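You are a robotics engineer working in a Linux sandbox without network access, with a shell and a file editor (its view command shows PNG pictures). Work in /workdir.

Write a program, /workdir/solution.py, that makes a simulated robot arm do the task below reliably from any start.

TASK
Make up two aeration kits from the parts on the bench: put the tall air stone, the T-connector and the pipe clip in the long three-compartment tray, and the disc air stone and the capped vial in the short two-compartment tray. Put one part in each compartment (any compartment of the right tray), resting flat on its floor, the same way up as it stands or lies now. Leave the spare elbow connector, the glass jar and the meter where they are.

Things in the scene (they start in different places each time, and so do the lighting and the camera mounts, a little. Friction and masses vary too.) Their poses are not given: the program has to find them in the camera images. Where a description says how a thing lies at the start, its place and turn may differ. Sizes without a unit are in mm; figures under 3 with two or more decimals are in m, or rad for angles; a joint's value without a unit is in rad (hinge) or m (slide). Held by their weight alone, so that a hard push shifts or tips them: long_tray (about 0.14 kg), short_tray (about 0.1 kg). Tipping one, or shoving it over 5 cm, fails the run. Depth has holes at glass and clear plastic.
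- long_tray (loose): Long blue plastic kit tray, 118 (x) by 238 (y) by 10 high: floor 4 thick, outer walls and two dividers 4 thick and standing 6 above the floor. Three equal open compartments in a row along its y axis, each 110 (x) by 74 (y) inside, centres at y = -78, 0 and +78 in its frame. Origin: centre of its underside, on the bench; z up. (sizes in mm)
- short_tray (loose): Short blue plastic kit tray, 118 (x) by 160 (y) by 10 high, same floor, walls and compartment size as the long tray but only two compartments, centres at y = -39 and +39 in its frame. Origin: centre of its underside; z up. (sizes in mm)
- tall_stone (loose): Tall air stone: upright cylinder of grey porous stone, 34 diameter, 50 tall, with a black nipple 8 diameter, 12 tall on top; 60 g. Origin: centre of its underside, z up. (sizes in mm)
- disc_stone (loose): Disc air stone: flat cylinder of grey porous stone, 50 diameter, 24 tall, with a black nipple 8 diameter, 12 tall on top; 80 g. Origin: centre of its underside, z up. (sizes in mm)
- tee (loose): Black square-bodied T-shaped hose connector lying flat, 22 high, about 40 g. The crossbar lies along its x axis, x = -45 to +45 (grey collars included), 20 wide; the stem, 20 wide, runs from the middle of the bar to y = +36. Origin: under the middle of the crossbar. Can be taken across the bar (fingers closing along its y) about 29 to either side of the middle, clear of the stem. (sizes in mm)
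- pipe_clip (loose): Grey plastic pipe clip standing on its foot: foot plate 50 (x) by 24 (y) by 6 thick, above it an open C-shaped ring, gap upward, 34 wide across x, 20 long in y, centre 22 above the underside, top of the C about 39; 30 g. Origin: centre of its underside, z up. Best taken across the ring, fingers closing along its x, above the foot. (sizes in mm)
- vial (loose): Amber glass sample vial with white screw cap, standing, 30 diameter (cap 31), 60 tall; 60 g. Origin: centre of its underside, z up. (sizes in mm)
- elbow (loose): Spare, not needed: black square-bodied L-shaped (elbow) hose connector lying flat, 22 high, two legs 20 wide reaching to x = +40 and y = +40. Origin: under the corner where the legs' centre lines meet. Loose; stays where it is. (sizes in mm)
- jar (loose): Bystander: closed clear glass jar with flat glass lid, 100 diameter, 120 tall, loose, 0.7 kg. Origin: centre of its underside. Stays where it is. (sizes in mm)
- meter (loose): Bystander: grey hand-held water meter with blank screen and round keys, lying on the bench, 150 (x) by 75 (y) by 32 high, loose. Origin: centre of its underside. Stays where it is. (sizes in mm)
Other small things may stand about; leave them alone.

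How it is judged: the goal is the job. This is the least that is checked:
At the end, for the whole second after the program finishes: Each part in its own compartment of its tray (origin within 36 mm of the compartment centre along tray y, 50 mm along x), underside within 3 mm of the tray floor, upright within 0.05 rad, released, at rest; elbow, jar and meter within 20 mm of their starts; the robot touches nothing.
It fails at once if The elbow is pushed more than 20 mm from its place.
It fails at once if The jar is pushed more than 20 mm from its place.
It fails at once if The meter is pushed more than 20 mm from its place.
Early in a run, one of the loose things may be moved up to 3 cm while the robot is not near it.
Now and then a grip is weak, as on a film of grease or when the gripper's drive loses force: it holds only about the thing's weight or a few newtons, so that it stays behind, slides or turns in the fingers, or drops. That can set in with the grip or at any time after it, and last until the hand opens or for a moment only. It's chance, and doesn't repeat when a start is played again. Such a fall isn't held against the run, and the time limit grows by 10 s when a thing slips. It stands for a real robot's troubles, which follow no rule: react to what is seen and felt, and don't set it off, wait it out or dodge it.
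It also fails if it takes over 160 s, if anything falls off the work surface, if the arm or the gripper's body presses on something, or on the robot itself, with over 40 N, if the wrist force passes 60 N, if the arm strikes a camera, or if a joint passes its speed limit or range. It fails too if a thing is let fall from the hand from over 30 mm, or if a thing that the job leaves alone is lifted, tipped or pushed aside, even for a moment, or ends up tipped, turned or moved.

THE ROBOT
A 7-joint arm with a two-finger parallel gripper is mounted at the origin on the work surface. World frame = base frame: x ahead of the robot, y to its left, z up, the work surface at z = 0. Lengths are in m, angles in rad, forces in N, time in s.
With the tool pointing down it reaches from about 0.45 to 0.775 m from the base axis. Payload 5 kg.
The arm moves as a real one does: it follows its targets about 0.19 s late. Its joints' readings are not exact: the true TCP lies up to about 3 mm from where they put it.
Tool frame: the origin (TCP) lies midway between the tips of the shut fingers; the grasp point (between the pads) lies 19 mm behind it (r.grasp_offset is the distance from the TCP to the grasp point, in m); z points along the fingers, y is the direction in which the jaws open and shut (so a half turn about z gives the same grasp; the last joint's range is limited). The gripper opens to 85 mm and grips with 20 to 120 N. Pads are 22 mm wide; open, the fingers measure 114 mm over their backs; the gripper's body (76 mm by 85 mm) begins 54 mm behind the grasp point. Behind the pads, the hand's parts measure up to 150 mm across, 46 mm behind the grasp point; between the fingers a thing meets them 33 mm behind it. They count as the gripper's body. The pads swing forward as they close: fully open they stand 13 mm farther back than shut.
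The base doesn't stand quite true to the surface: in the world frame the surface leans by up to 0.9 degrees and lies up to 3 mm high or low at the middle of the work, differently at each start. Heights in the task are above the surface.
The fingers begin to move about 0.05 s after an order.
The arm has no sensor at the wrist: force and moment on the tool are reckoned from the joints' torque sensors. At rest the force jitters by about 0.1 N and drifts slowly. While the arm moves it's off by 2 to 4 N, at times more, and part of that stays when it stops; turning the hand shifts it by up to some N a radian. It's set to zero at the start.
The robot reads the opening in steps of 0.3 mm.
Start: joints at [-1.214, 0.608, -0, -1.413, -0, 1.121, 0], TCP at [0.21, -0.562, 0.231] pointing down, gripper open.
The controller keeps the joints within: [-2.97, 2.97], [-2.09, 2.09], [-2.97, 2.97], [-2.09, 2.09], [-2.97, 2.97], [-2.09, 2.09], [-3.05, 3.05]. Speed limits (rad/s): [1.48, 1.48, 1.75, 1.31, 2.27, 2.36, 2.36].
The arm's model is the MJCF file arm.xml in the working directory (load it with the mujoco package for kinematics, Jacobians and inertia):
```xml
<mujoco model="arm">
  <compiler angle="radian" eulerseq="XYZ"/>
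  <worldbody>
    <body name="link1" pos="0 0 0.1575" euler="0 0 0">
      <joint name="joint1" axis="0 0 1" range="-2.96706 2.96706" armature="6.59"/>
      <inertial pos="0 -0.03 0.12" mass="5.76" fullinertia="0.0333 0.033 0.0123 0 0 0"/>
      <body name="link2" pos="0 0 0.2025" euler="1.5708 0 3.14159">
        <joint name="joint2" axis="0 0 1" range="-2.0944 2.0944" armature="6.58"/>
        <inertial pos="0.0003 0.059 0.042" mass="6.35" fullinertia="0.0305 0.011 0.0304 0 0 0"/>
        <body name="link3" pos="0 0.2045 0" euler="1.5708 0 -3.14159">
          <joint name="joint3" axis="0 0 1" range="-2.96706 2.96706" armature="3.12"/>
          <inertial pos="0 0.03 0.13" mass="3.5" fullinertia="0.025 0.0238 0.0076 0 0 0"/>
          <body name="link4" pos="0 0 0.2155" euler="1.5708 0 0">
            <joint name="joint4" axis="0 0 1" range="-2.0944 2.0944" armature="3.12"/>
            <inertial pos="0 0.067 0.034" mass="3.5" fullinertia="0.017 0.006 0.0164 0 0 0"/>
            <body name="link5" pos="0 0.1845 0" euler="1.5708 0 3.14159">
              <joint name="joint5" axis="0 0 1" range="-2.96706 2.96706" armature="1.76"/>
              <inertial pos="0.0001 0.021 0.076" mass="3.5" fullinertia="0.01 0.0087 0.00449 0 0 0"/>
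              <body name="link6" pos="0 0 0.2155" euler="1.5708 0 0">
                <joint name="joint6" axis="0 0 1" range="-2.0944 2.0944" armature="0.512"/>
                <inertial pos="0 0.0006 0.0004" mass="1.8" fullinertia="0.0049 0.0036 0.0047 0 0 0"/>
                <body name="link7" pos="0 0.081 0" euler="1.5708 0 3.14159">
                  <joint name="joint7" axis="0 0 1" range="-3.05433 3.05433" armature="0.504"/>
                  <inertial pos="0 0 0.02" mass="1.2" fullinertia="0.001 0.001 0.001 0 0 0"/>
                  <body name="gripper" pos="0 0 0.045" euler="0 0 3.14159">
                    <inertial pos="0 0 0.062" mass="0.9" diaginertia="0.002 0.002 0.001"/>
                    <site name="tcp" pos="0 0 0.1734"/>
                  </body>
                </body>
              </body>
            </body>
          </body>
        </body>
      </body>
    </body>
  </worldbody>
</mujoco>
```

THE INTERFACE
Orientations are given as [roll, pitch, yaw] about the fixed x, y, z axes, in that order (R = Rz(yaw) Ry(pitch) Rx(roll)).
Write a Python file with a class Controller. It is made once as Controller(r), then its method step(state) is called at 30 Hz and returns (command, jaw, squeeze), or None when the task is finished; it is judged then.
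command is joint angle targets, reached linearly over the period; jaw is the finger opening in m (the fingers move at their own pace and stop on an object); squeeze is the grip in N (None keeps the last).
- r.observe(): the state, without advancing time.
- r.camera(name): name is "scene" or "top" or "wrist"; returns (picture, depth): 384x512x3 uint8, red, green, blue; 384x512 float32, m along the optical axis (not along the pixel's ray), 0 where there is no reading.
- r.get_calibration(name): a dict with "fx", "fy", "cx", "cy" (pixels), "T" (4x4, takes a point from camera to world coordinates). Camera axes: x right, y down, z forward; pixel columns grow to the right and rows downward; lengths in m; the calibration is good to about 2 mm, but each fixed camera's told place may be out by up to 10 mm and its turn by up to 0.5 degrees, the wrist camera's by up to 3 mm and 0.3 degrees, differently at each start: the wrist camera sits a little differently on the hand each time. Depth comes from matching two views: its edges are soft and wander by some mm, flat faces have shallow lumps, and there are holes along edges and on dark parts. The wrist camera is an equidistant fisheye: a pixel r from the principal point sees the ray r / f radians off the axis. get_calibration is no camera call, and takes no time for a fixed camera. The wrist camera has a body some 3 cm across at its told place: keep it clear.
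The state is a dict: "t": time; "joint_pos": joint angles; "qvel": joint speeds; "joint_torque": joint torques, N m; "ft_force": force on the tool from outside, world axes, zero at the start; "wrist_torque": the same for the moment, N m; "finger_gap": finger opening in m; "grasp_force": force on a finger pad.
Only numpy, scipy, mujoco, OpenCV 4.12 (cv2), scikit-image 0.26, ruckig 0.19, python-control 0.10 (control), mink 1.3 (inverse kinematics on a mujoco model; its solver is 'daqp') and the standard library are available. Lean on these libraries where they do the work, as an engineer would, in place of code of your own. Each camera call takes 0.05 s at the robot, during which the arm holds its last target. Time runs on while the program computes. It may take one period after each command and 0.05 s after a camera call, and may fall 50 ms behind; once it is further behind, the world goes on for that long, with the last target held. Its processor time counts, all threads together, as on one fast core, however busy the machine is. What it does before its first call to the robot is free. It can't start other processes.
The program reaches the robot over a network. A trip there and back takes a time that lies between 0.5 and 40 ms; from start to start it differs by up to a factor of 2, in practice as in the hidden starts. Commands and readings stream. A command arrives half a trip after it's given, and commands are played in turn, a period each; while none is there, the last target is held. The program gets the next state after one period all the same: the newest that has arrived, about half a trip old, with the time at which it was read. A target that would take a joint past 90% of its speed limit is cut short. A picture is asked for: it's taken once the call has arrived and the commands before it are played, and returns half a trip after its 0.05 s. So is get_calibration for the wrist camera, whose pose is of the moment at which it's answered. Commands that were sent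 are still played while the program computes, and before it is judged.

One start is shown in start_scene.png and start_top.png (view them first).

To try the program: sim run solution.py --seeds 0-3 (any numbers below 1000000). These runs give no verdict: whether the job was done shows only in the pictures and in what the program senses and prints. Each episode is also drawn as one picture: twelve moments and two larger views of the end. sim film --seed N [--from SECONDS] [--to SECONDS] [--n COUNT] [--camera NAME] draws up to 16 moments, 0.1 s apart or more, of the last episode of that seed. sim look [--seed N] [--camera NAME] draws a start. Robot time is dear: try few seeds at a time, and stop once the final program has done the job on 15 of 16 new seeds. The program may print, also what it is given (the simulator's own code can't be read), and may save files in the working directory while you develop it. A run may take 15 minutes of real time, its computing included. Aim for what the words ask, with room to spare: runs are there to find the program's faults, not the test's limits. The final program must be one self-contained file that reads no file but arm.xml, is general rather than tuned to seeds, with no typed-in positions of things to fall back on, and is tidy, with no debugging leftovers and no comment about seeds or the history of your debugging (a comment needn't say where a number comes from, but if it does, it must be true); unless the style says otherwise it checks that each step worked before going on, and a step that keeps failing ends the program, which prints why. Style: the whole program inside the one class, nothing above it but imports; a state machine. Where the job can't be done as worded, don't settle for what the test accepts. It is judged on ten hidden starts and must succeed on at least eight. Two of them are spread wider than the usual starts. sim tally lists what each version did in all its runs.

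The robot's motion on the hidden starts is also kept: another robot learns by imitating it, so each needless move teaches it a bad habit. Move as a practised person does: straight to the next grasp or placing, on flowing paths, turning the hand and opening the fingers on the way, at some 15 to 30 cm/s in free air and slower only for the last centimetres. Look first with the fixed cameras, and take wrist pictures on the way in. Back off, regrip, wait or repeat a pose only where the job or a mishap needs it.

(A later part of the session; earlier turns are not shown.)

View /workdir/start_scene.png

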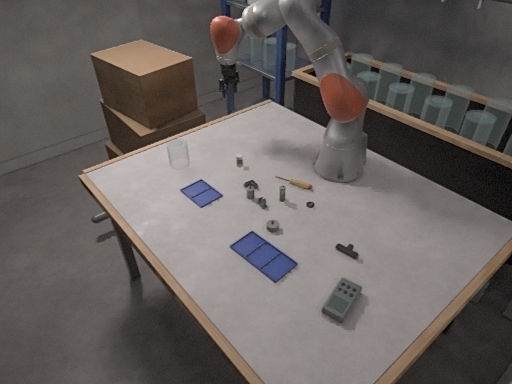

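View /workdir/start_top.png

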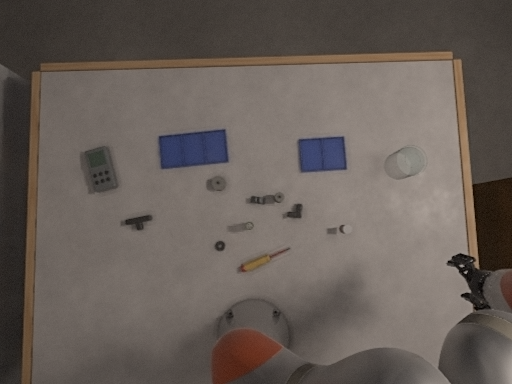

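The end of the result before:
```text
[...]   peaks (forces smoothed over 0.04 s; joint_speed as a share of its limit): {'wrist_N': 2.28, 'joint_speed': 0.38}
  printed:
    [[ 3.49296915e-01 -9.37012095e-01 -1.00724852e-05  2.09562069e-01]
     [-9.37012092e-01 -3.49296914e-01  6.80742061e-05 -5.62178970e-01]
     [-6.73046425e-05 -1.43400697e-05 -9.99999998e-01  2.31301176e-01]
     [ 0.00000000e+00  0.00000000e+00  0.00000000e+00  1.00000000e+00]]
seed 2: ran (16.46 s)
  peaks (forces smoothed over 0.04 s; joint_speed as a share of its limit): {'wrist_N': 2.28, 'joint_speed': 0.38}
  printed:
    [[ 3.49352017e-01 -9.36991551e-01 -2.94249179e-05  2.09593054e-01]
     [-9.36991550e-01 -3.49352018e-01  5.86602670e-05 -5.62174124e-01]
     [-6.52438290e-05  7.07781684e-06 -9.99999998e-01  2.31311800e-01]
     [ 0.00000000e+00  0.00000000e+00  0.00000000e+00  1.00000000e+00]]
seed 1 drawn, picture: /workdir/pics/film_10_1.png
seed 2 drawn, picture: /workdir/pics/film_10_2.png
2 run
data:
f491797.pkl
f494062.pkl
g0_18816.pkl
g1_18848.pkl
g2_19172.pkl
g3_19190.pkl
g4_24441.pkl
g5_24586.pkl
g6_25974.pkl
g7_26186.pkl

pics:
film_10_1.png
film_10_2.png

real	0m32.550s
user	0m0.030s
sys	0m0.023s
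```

```bash
cd /workdir; cat > v2.py <<'E'
import pickle,glob,numpy as np,cv2,mujoco
np.set_printoptions(precision=4,suppress=True,linewidth=150)
m=mujoco.MjModel.from_xml_path('arm.xml');dd=mujoco.MjData(m)
def fk(q):
    dd.qpos[:]=q;mujoco.mj_kinematics(m,dd);T=np.eye(4);T[:3,:3]=dd.site_xmat[0].reshape(3,3);T[:3,3]=dd.site_xpos[0];return T
def cloud(z,c,T):
    v,u=np.mgrid[:384,:512];x=(u-c['cx'])/c['fx'];y=(v-c['cy'])/c['fy'];r=np.hypot(x,y)+1e-9;k=np.tan(r)/r
    return np.stack([x*k*z,y*k*z,z],-1)@T[:3,:3].T+T[:3,3]
if __name__=='__main__':
  for fi,f in enumerate(sorted(glob.glob('data/f*.pkl'))):
    log,pics=pickle.load(open(f,'rb'));ims=[]
    for p in pics:
        print(p['tag'],p['n'],log[p['k']-1][0]['t'],p['a']['t'],p['b']['t'],log[min(p['k'],len(log)-1)][0]['t'],log[min(p['k']+1,len(log)-1)][0]['t'])
        if p['n']!='wrist' or p['cal'] is None: continue
        c=p['cal'];X=np.linalg.inv(fk(p['b']['joint_pos']))@c['T'];print(X[:3].ravel())
        im,z=p['im'];P=cloud(z,c,c['T'])
        mk=(z>0)&(abs(P[...,2])<.02)
        for i in range(5):
            A=np.c_[P[mk][:,:2],np.ones(mk.sum())];pl=np.linalg.lstsq(A,P[mk][:,2],rcond=None)[0]
            h=P[...,2]-P[...,0]*pl[0]-P[...,1]*pl[1]-pl[2]
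            mk=mk&(abs(h)<2.5*h[mk].std())
        print('  plane',pl,pl@[.55,0,1],h[mk].std())
        H=cv2.applyColorMap(np.clip((h+.01)/.08*255,0,255).astype('u1'),cv2.COLORMAP_TURBO);H[z==0]=0
        if p['tag']=='still': ims.append(np.hstack([im[...,::-1],H]))
    cv2.imwrite('w%d.png'%fi,np.vstack([np.hstack(ims[i:i+2]) for i in (0,2,4)]))
  import matplotlib;matplotlib.use('agg');import matplotlib.pyplot as plt
  t=np.array([l[0]['t'] for l in log]);P=np.array([fk(l[0]['joint_pos'])[:3,3] for l in log]);C=np.array([l[2][:3] for l in log])
  f,a=plt.subplots(4,1,figsize=(16,12));a[0].plot(t,P,t,C,'--');a[1].plot(t[1:],np.diff(P,axis=0)/np.diff(t)[:,None],t[1:],np.diff(C,axis=0)/np.diff(t)[:,None],'--')
  a[2].plot(t,[l[0]['ft_force'] for l in log]);a[3].plot(t,[l[0]['finger_gap'] for l in log]);plt.savefig('p.png')
E
python v2.py
```

View /workdir/w0.png

View /workdir/w1.png

View /workdir/p.png

```text
start top 15.05 0.0 0.0667 0.0 0.275
start scene 15.05 0.0667 0.1417 0.0 0.275
start wrist 15.05 0.1417 0.2167 0.0 0.275
[-0.0004 -0.9593 -0.2823  0.0709  1.     -0.0006  0.0006 -0.0117 -0.0008 -0.2823  0.9593 -0.1417]
  plane [-0.0137 -0.0011  0.0078] 0.0002823875853862762 0.0007794716227702538
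still wrist 3.1083 3.1417 3.225 3.1417 3.2833
[-0.0004 -0.9593 -0.2823  0.0709  1.     -0.0006  0.0006 -0.0116 -0.0008 -0.2823  0.9593 -0.1417]
  plane [-0.0129 -0.0011  0.0076] 0.00047528972533768254 0.00070993232541623
mov wrist 4.35 4.3833 4.4667 4.3833 4.5
still wrist 5.5 5.5333 5.6167 5.5333 5.675
[-0.0004 -0.9593 -0.2823  0.0709  1.     -0.0006  0.0007 -0.0116 -0.0008 -0.2823  0.9593 -0.1417]
  plane [-0.0084 -0.0009  0.0057] 0.0010899768640690805 0.00145451620117021
mov wrist 6.7417 6.775 6.8583 6.775 6.8917
still wrist 7.8917 7.925 8.0083 7.925 8.0667
[-0.0004 -0.9594 -0.2822  0.0709  1.     -0.0006  0.0006 -0.0117 -0.0008 -0.2822  0.9594 -0.1417]
  plane [-0.0088 -0.0011  0.006 ] 0.0011571322739964444 0.0015486586672975788
mov wrist 9.1333 9.1667 9.25 9.1667 9.2833
still wrist 10.2833 10.3167 10.4 10.3167 10.4583
[-0.0004 -0.9593 -0.2823  0.0709  1.     -0.0006  0.0007 -0.0117 -0.0008 -0.2823  0.9593 -0.1417]
  plane [-0.0124 -0.002   0.0076] 0.0008033545187724001 0.00071607473469776
mov wrist 11.525 11.5583 11.6417 11.5583 11.675
still wrist 12.675 12.7083 12.7833 12.7083 12.8417
[-0.0004 -0.9593 -0.2823  0.0709  1.     -0.0006  0.0006 -0.0117 -0.0008 -0.2823  0.9593 -0.1417]
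  plane [-0.0126 -0.0006  0.0082] 0.001292537869093639 0.0014107780961565186
mov wrist 13.9083 13.9417 14.0167 13.9417 14.05
still wrist 15.05 15.0833 15.1583 15.05 15.05
[-0.0004 -0.9593 -0.2823  0.0709  1.     -0.0006  0.0006 -0.0116 -0.0008 -0.2823  0.9593 -0.1417]
  plane [-0.011  -0.0001  0.0068] 0.0008251739790372864 0.0007167504901883251
start top 15.0083 0.0 0.0667 0.0 0.2667
start scene 15.0083 0.0667 0.1417 0.0 0.2667
start wrist 15.0083 0.1417 0.2167 0.0 0.2667
[-0.0004 -0.9593 -0.2823  0.0709  1.     -0.0006  0.0006 -0.0117 -0.0008 -0.2823  0.9593 -0.1417]
  plane [-0.0014  0.0076 -0.0025] -0.0033031722903814715 0.000787069760965961
still wrist 3.1 3.1333 3.2083 3.1333 3.2667
[-0.0004 -0.9593 -0.2823  0.0709  1.     -0.0006  0.0007 -0.0116 -0.0008 -0.2823  0.9593 -0.1417]
  plane [ 0.0008  0.0068 -0.0021] -0.0016406685106911156 0.0007148516274940951
mov wrist 4.3333 4.3667 4.45 4.3667 4.4833
still wrist 5.4833 5.5167 5.6 5.5167 5.6583
[-0.0004 -0.9593 -0.2823  0.0709  1.     -0.0006  0.0007 -0.0116 -0.0008 -0.2823  0.9593 -0.1417]
  plane [ 0.0082  0.0066 -0.0046] -0.00015144262616278818 0.0014883525455509244
mov wrist 6.725 6.7583 6.8333 6.7583 6.8667
still wrist 7.8667 7.9 7.975 7.9 8.0333
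[-0.0004 -0.9593 -0.2823  0.0709  1.     -0.0006  0.0006 -0.0117 -0.0008 -0.2823  0.9593 -0.1417]
  plane [ 0.0088  0.0059 -0.0041] 0.000741640701437442 0.0015944790225907136
mov wrist 9.1 9.1333 9.2167 9.1333 9.25
still wrist 10.25 10.2833 10.3667 10.2833 10.425
[-0.0004 -0.9593 -0.2822  0.0709  1.     -0.0006  0.0006 -0.0117 -0.0007 -0.2822  0.9593 -0.1417]
  plane [ 0.0057  0.0072 -0.0025] 0.0006083148084824416 0.0007032415646956962
mov wrist 11.4917 11.525 11.6 11.525 11.6333
still wrist 12.6333 12.6667 12.7417 12.6667 12.8
[-0.0004 -0.9593 -0.2823  0.0709  1.     -0.0006  0.0006 -0.0117 -0.0008 -0.2823  0.9593 -0.1417]
  plane [ 0.0037  0.0052 -0.001 ] 0.0009875300945746477 0.0016644861677642911
mov wrist 13.8667 13.9 13.975 13.9 14.0083
still wrist 15.0083 15.0417 15.125 15.0083 15.0083
[-0.0003 -0.9593 -0.2823  0.0709  1.     -0.0005  0.0007 -0.0117 -0.0008 -0.2823  0.9593 -0.1417]
  plane [ 0.0013  0.0095 -0.0006] 9.876707649337211e-05 0.001004318189446397
```

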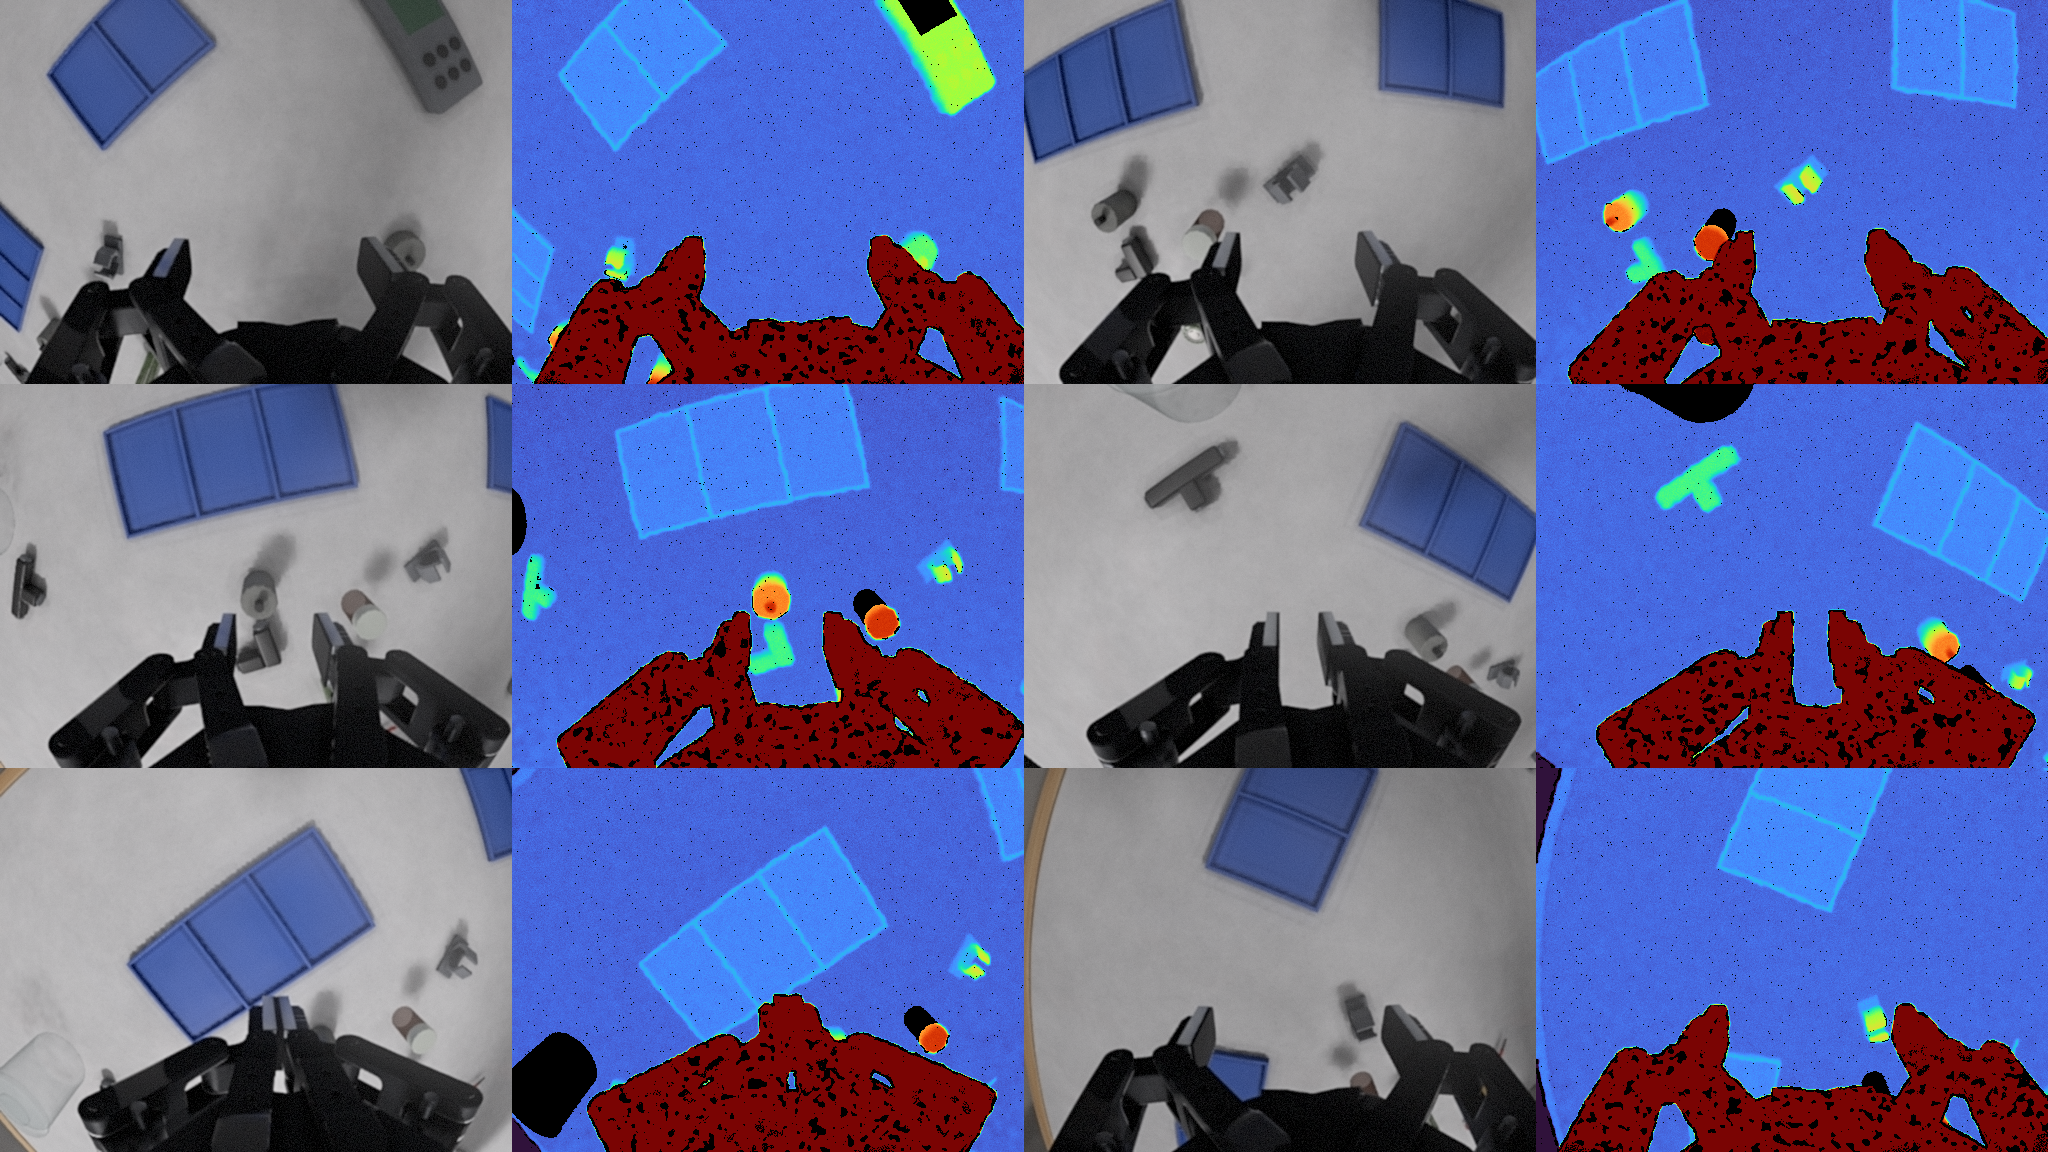

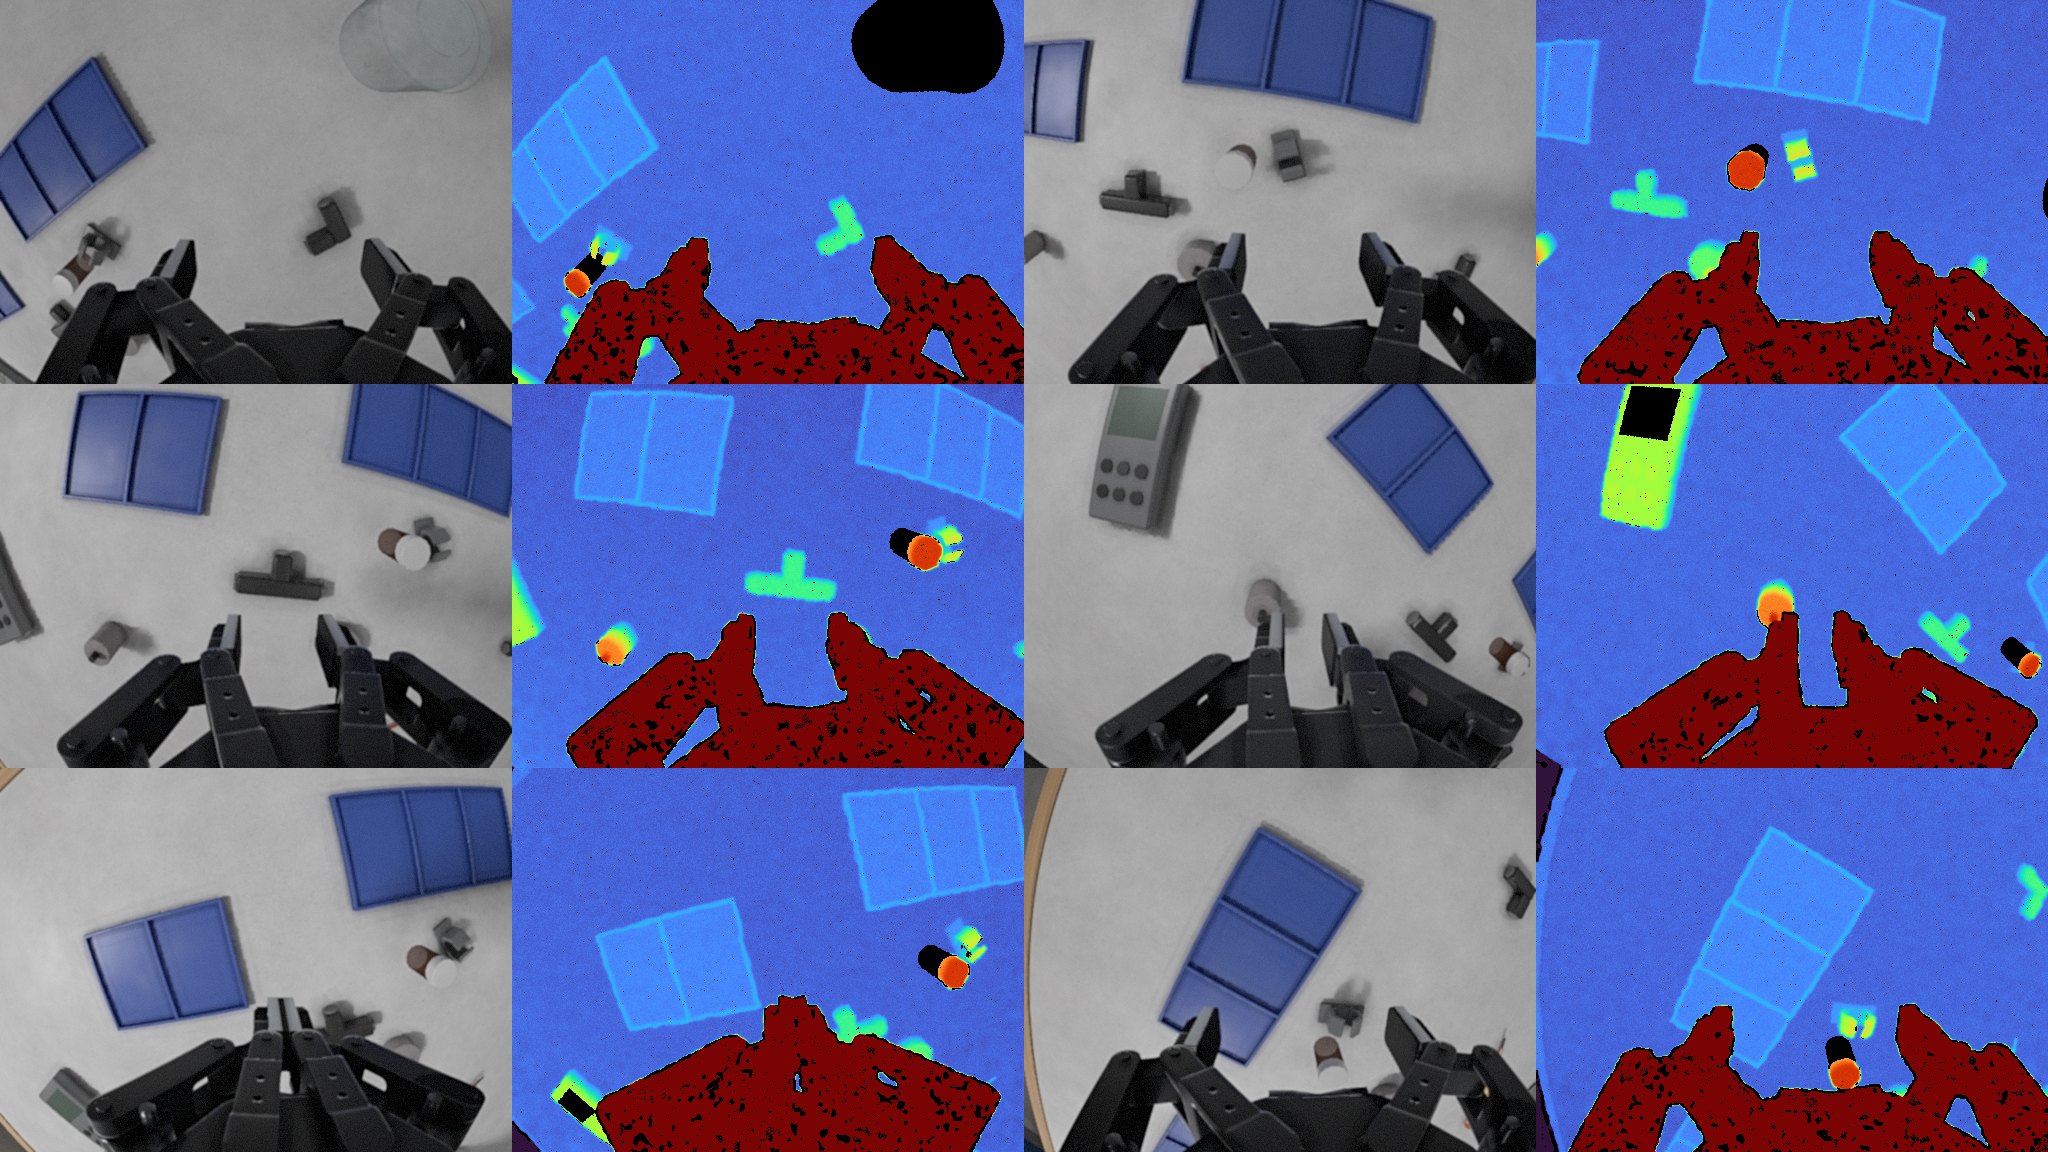

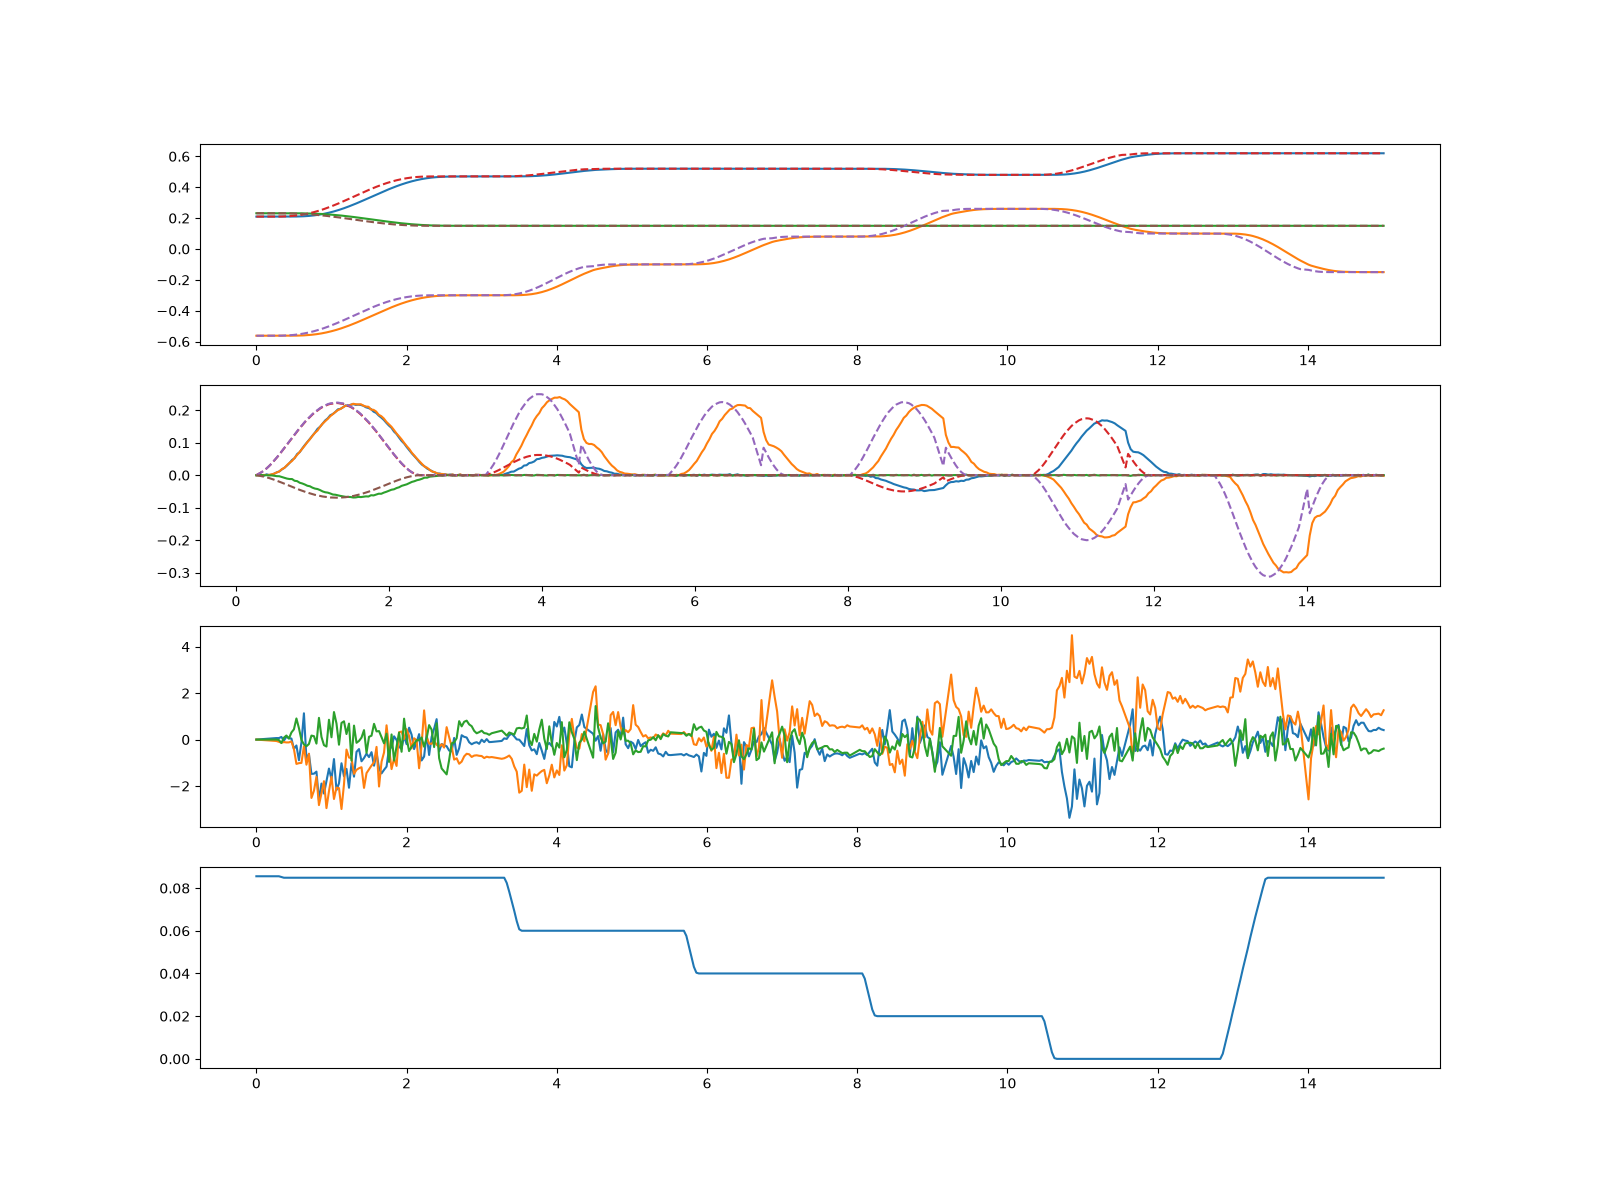

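```bash
cd /workdir; cat > v3.py <<'E'
from v2 import *
from scipy.spatial import cKDTree
import matplotlib;matplotlib.use('agg');import matplotlib.pyplot as plt
fig,ax=plt.subplots(4,5,figsize=(20,14))
for fi,f in enumerate(sorted(glob.glob('data/f*.pkl'))):
    log,pics=pickle.load(open(f,'rb'));c=pics[2]['cal'];X=np.linalg.inv(fk(pics[2]['b']['joint_pos']))@c['T']
    def pts(p,q):
        P=cloud(p['im'][1],c,fk(q)@X)[:220];z=p['im'][1][:220];im=p['im'][0][:220].astype(int)
        b=(im[...,2]-im[...,0]>25).astype('u1');e=(b>0)&(cv2.erode(b,np.ones((3,3)))==0)
        return P[(z>0)&e],P[(z>0)&(P[...,2]>.017)&(P[...,2]<.07)]
    for i,p in enumerate(pics):
        if p['tag']!='mov':continue
        S=pts(pics[i+1],pics[i+1]['b']['joint_pos']);a,b=p['a'],p['b'];out=[]
        for k in (0,1):
            tr=cKDTree(S[k]);us=np.arange(-.6,1.3,.05)
            cs=[np.minimum(tr.query(pts(p,a['joint_pos']+u*(b['joint_pos']-a['joint_pos']))[k])[0],.004).mean() if len(S[k])>50 else 0 for u in us]
            out.append(us[np.argmin(cs)]*(b['t']-a['t']))
        print(b['t']-a['t'],np.array(out),np.linalg.norm(fk(a['joint_pos'])[:3,3]-fk(b['joint_pos'])[:3,3]))
    for j,p in enumerate([p for p in pics if p['tag']=='still'][:5]):
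        z=p['im'][1];P=cloud(z,c,X)[(z>0)&(z<.16)]*1000
        ax[2*fi,j].plot(P[:,1],P[:,2],',');ax[2*fi,j].axis([-85,85,-100,15]);ax[2*fi,j].grid()
        Q=P[P[:,2]>-35];ax[2*fi+1,j].plot(Q[:,1],Q[:,0],',');ax[2*fi+1,j].axis([-70,70,-30,30]);ax[2*fi+1,j].grid()
    # lag
    t=np.array([l[0]['t'] for l in log])[:90];Q=np.array([l[0]['joint_pos'][0] for l in log])[:90];C=np.array([l[1][0] for l in log])[:90]
    from scipy.signal import lfilter
    r=[]
    for n in (1,2,3):
      for tau in np.arange(.01,.25,.005):
        for d in np.arange(0,.25,.005):
            tt=np.arange(t[2],t[-1],.002);y=np.interp(tt-d,t[1:],C[1:])-C[0];al=np.exp(-.002/tau)
            for _ in range(n):y=lfilter([1-al],[1,-al],y)
            r.append((np.std(np.interp(t[3:],tt,y)-Q[3:]),n,tau,d))
    print(sorted(r)[:3])
plt.tight_layout();plt.savefig('p.png')
E
python v3.py
```

View /workdir/p.png

```text
0.08340000000000014 [0.025 0.025] 0.01737427329770987
0.08329999999999949 [0.025 0.025] 0.015151732202491634
0.08329999999999949 [0.025  0.0292] 0.015550086610357667
0.08340000000000103 [0.025  0.0209] 0.017933962621123574
0.07499999999999929 [ 0.0262 -0.045 ] 0.01912980357422874
[(np.float64(0.00027064810861981986), 3, np.float64(0.06499999999999999), np.float64(0.055)), (np.float64(0.0003697203897837026), 3, np.float64(0.05999999999999999), np.float64(0.07)), (np.float64(0.0003854248088511677), 2, np.float64(0.07999999999999999), np.float64(0.09))]
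0.08330000000000037 [0.0208 0.025 ] 0.017391399986414473
0.07500000000000018 [0.0225 0.0263] 0.013729296736874588
0.08339999999999925 [0.0208 0.025 ] 0.015566105603608696
0.07499999999999929 [0.0187 0.0225] 0.01623074697539832
0.07499999999999929 [ 0.0187 -0.045 ] 0.019165087468439063
[(np.float64(0.000277878378215245), 3, np.float64(0.06499999999999999), np.float64(0.055)), (np.float64(0.00036609173226706104), 3, np.float64(0.05999999999999999), np.float64(0.07)), (np.float64(0.0003924665814132121), 2, np.float64(0.07999999999999999), np.float64(0.09))]
```

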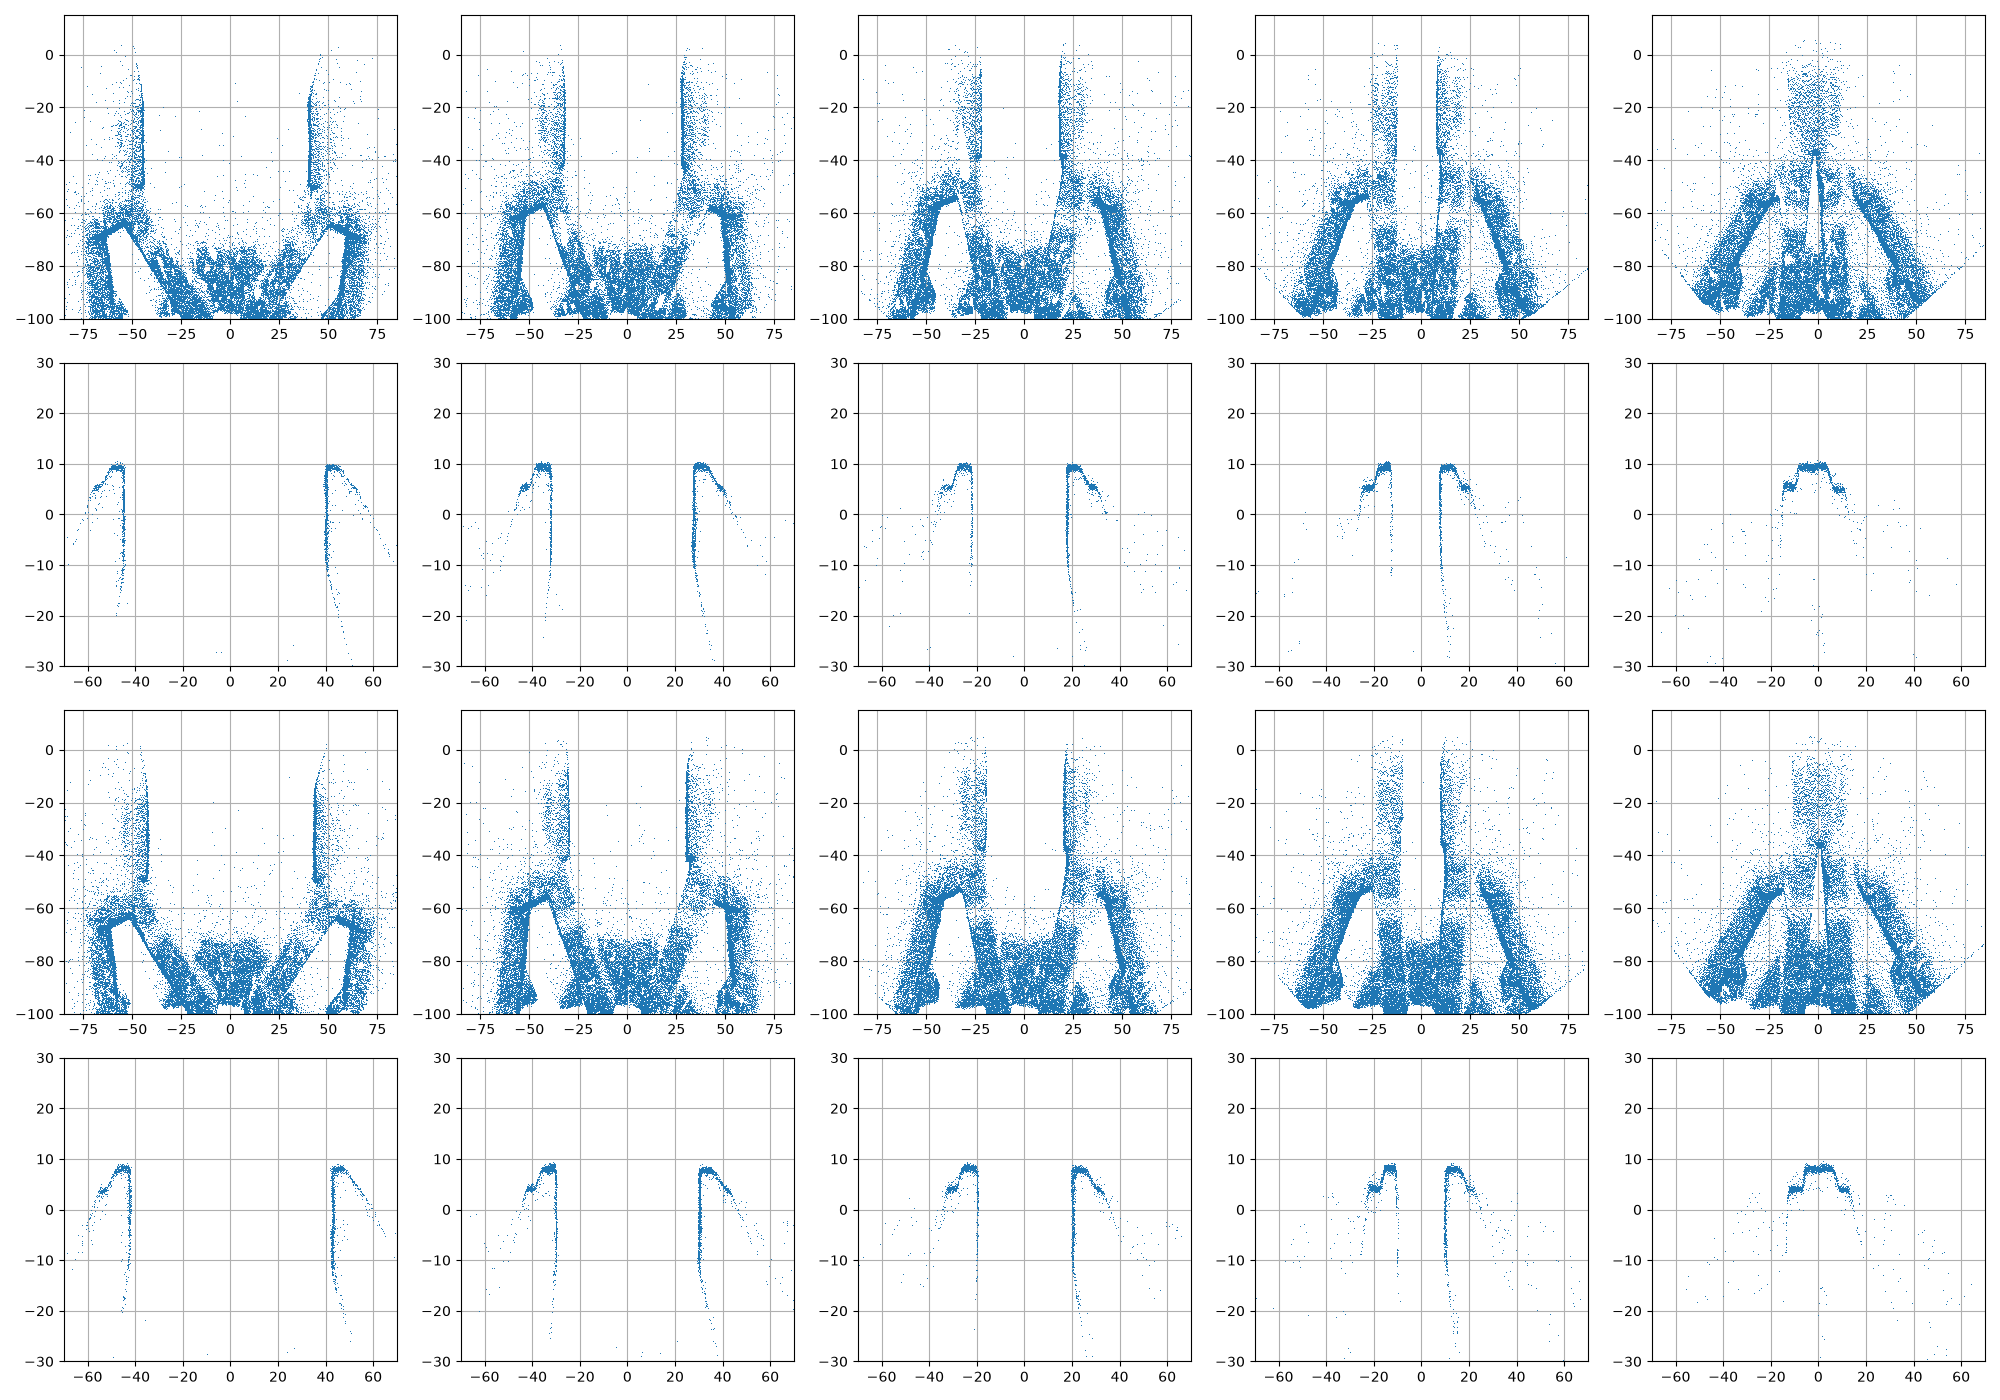

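```bash
cd /workdir; cat > v4.py <<'E'
from v2 import *
import matplotlib;matplotlib.use('agg');import matplotlib.pyplot as plt
fs=sorted(glob.glob('data/f*.pkl'))
fig,ax=plt.subplots(3,6,figsize=(21,11))
for j,(fi,k,u,v) in enumerate([(1,1,265,155),(0,1,265,180),(1,2,258,195),(0,2,235,215),(1,1,212,168),(0,3,165,95)]):
    log,pics=pickle.load(open(fs[fi],'rb'));p=[p for p in pics if p['tag']=='still'][k];c=p['cal']
    P=cloud(p['im'][1],c,c['T'])[v-45:v+45,u-55:u+55];z=p['im'][1][v-45:v+45,u-55:u+55]
    ax[0,j].imshow(p['im'][0][v-45:v+45,u-55:u+55]);P=P[(z>0)&(P[...,2]<.09)]*1000;P[:,2]-=np.percentile(P[:,2],30)
    c0=P[P[:,2]>12][:,:2].mean(0);P[:,:2]-=c0;P=P[np.argsort(P[:,2])]
    ax[1,j].scatter(P[:,0],P[:,1],c=P[:,2],s=5,cmap='turbo');ax[1,j].axis([-50,50,-50,50])
    e=np.linalg.svd(P[P[:,2]>4][:,:2],full_matrices=False)[2][0];ax[2,j].plot(P[:,:2]@e,P[:,2],'.',ms=2);ax[2,j].axis([-50,50,-5,70]);ax[2,j].grid()
plt.tight_layout();plt.savefig('p.png')
d=pickle.load(open(sorted(glob.glob('data/g*'))[5],'rb'));a,b=d['top'][1],d['top2'][1];m=(a>0)&(b>0)
print(np.std((a-b)[m&(abs(a-b)<.02)]),(a==0).sum(),((a==0)&(b==0)).sum())
E
python v4.py
```

View /workdir/p.png

```text
0.005180007 7020 4900
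```

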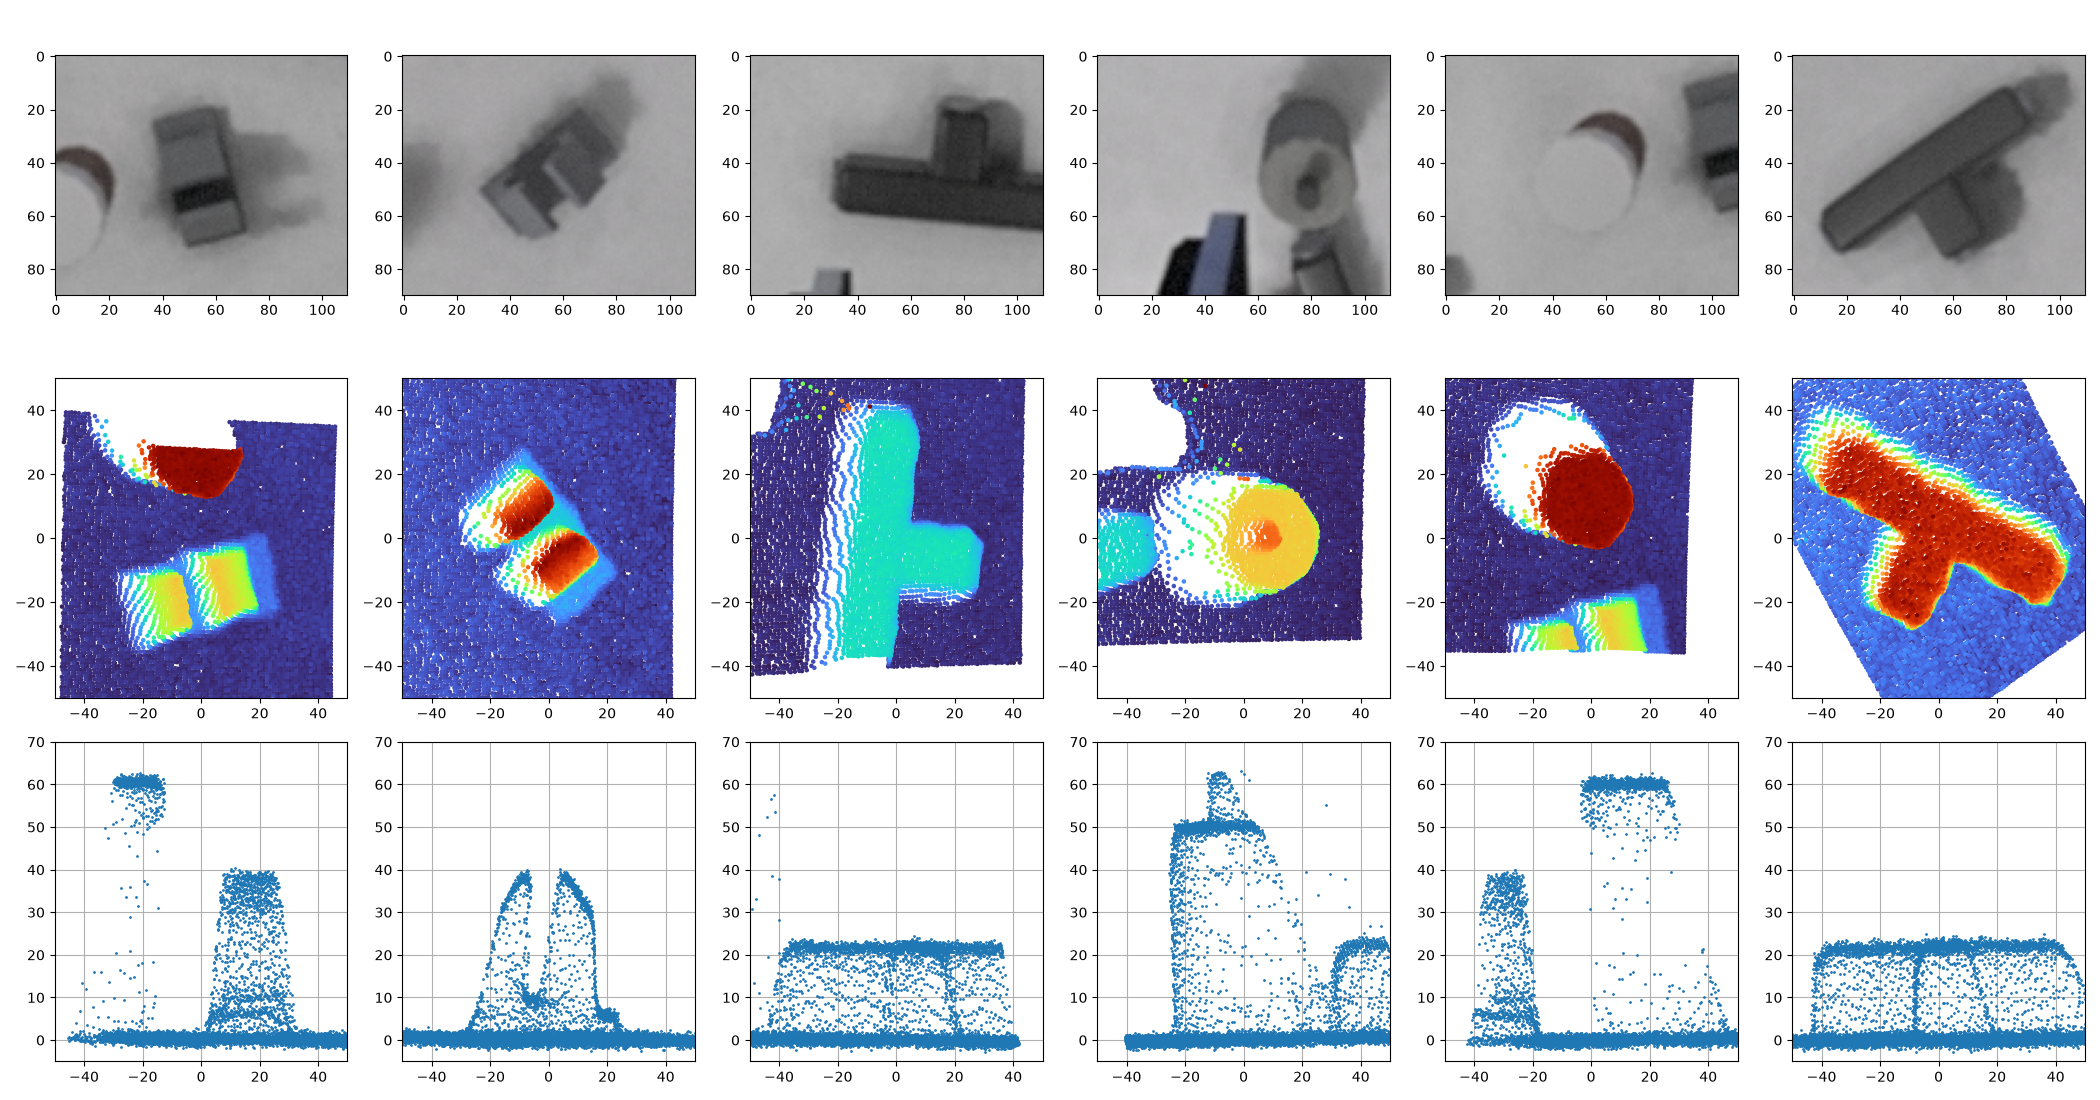

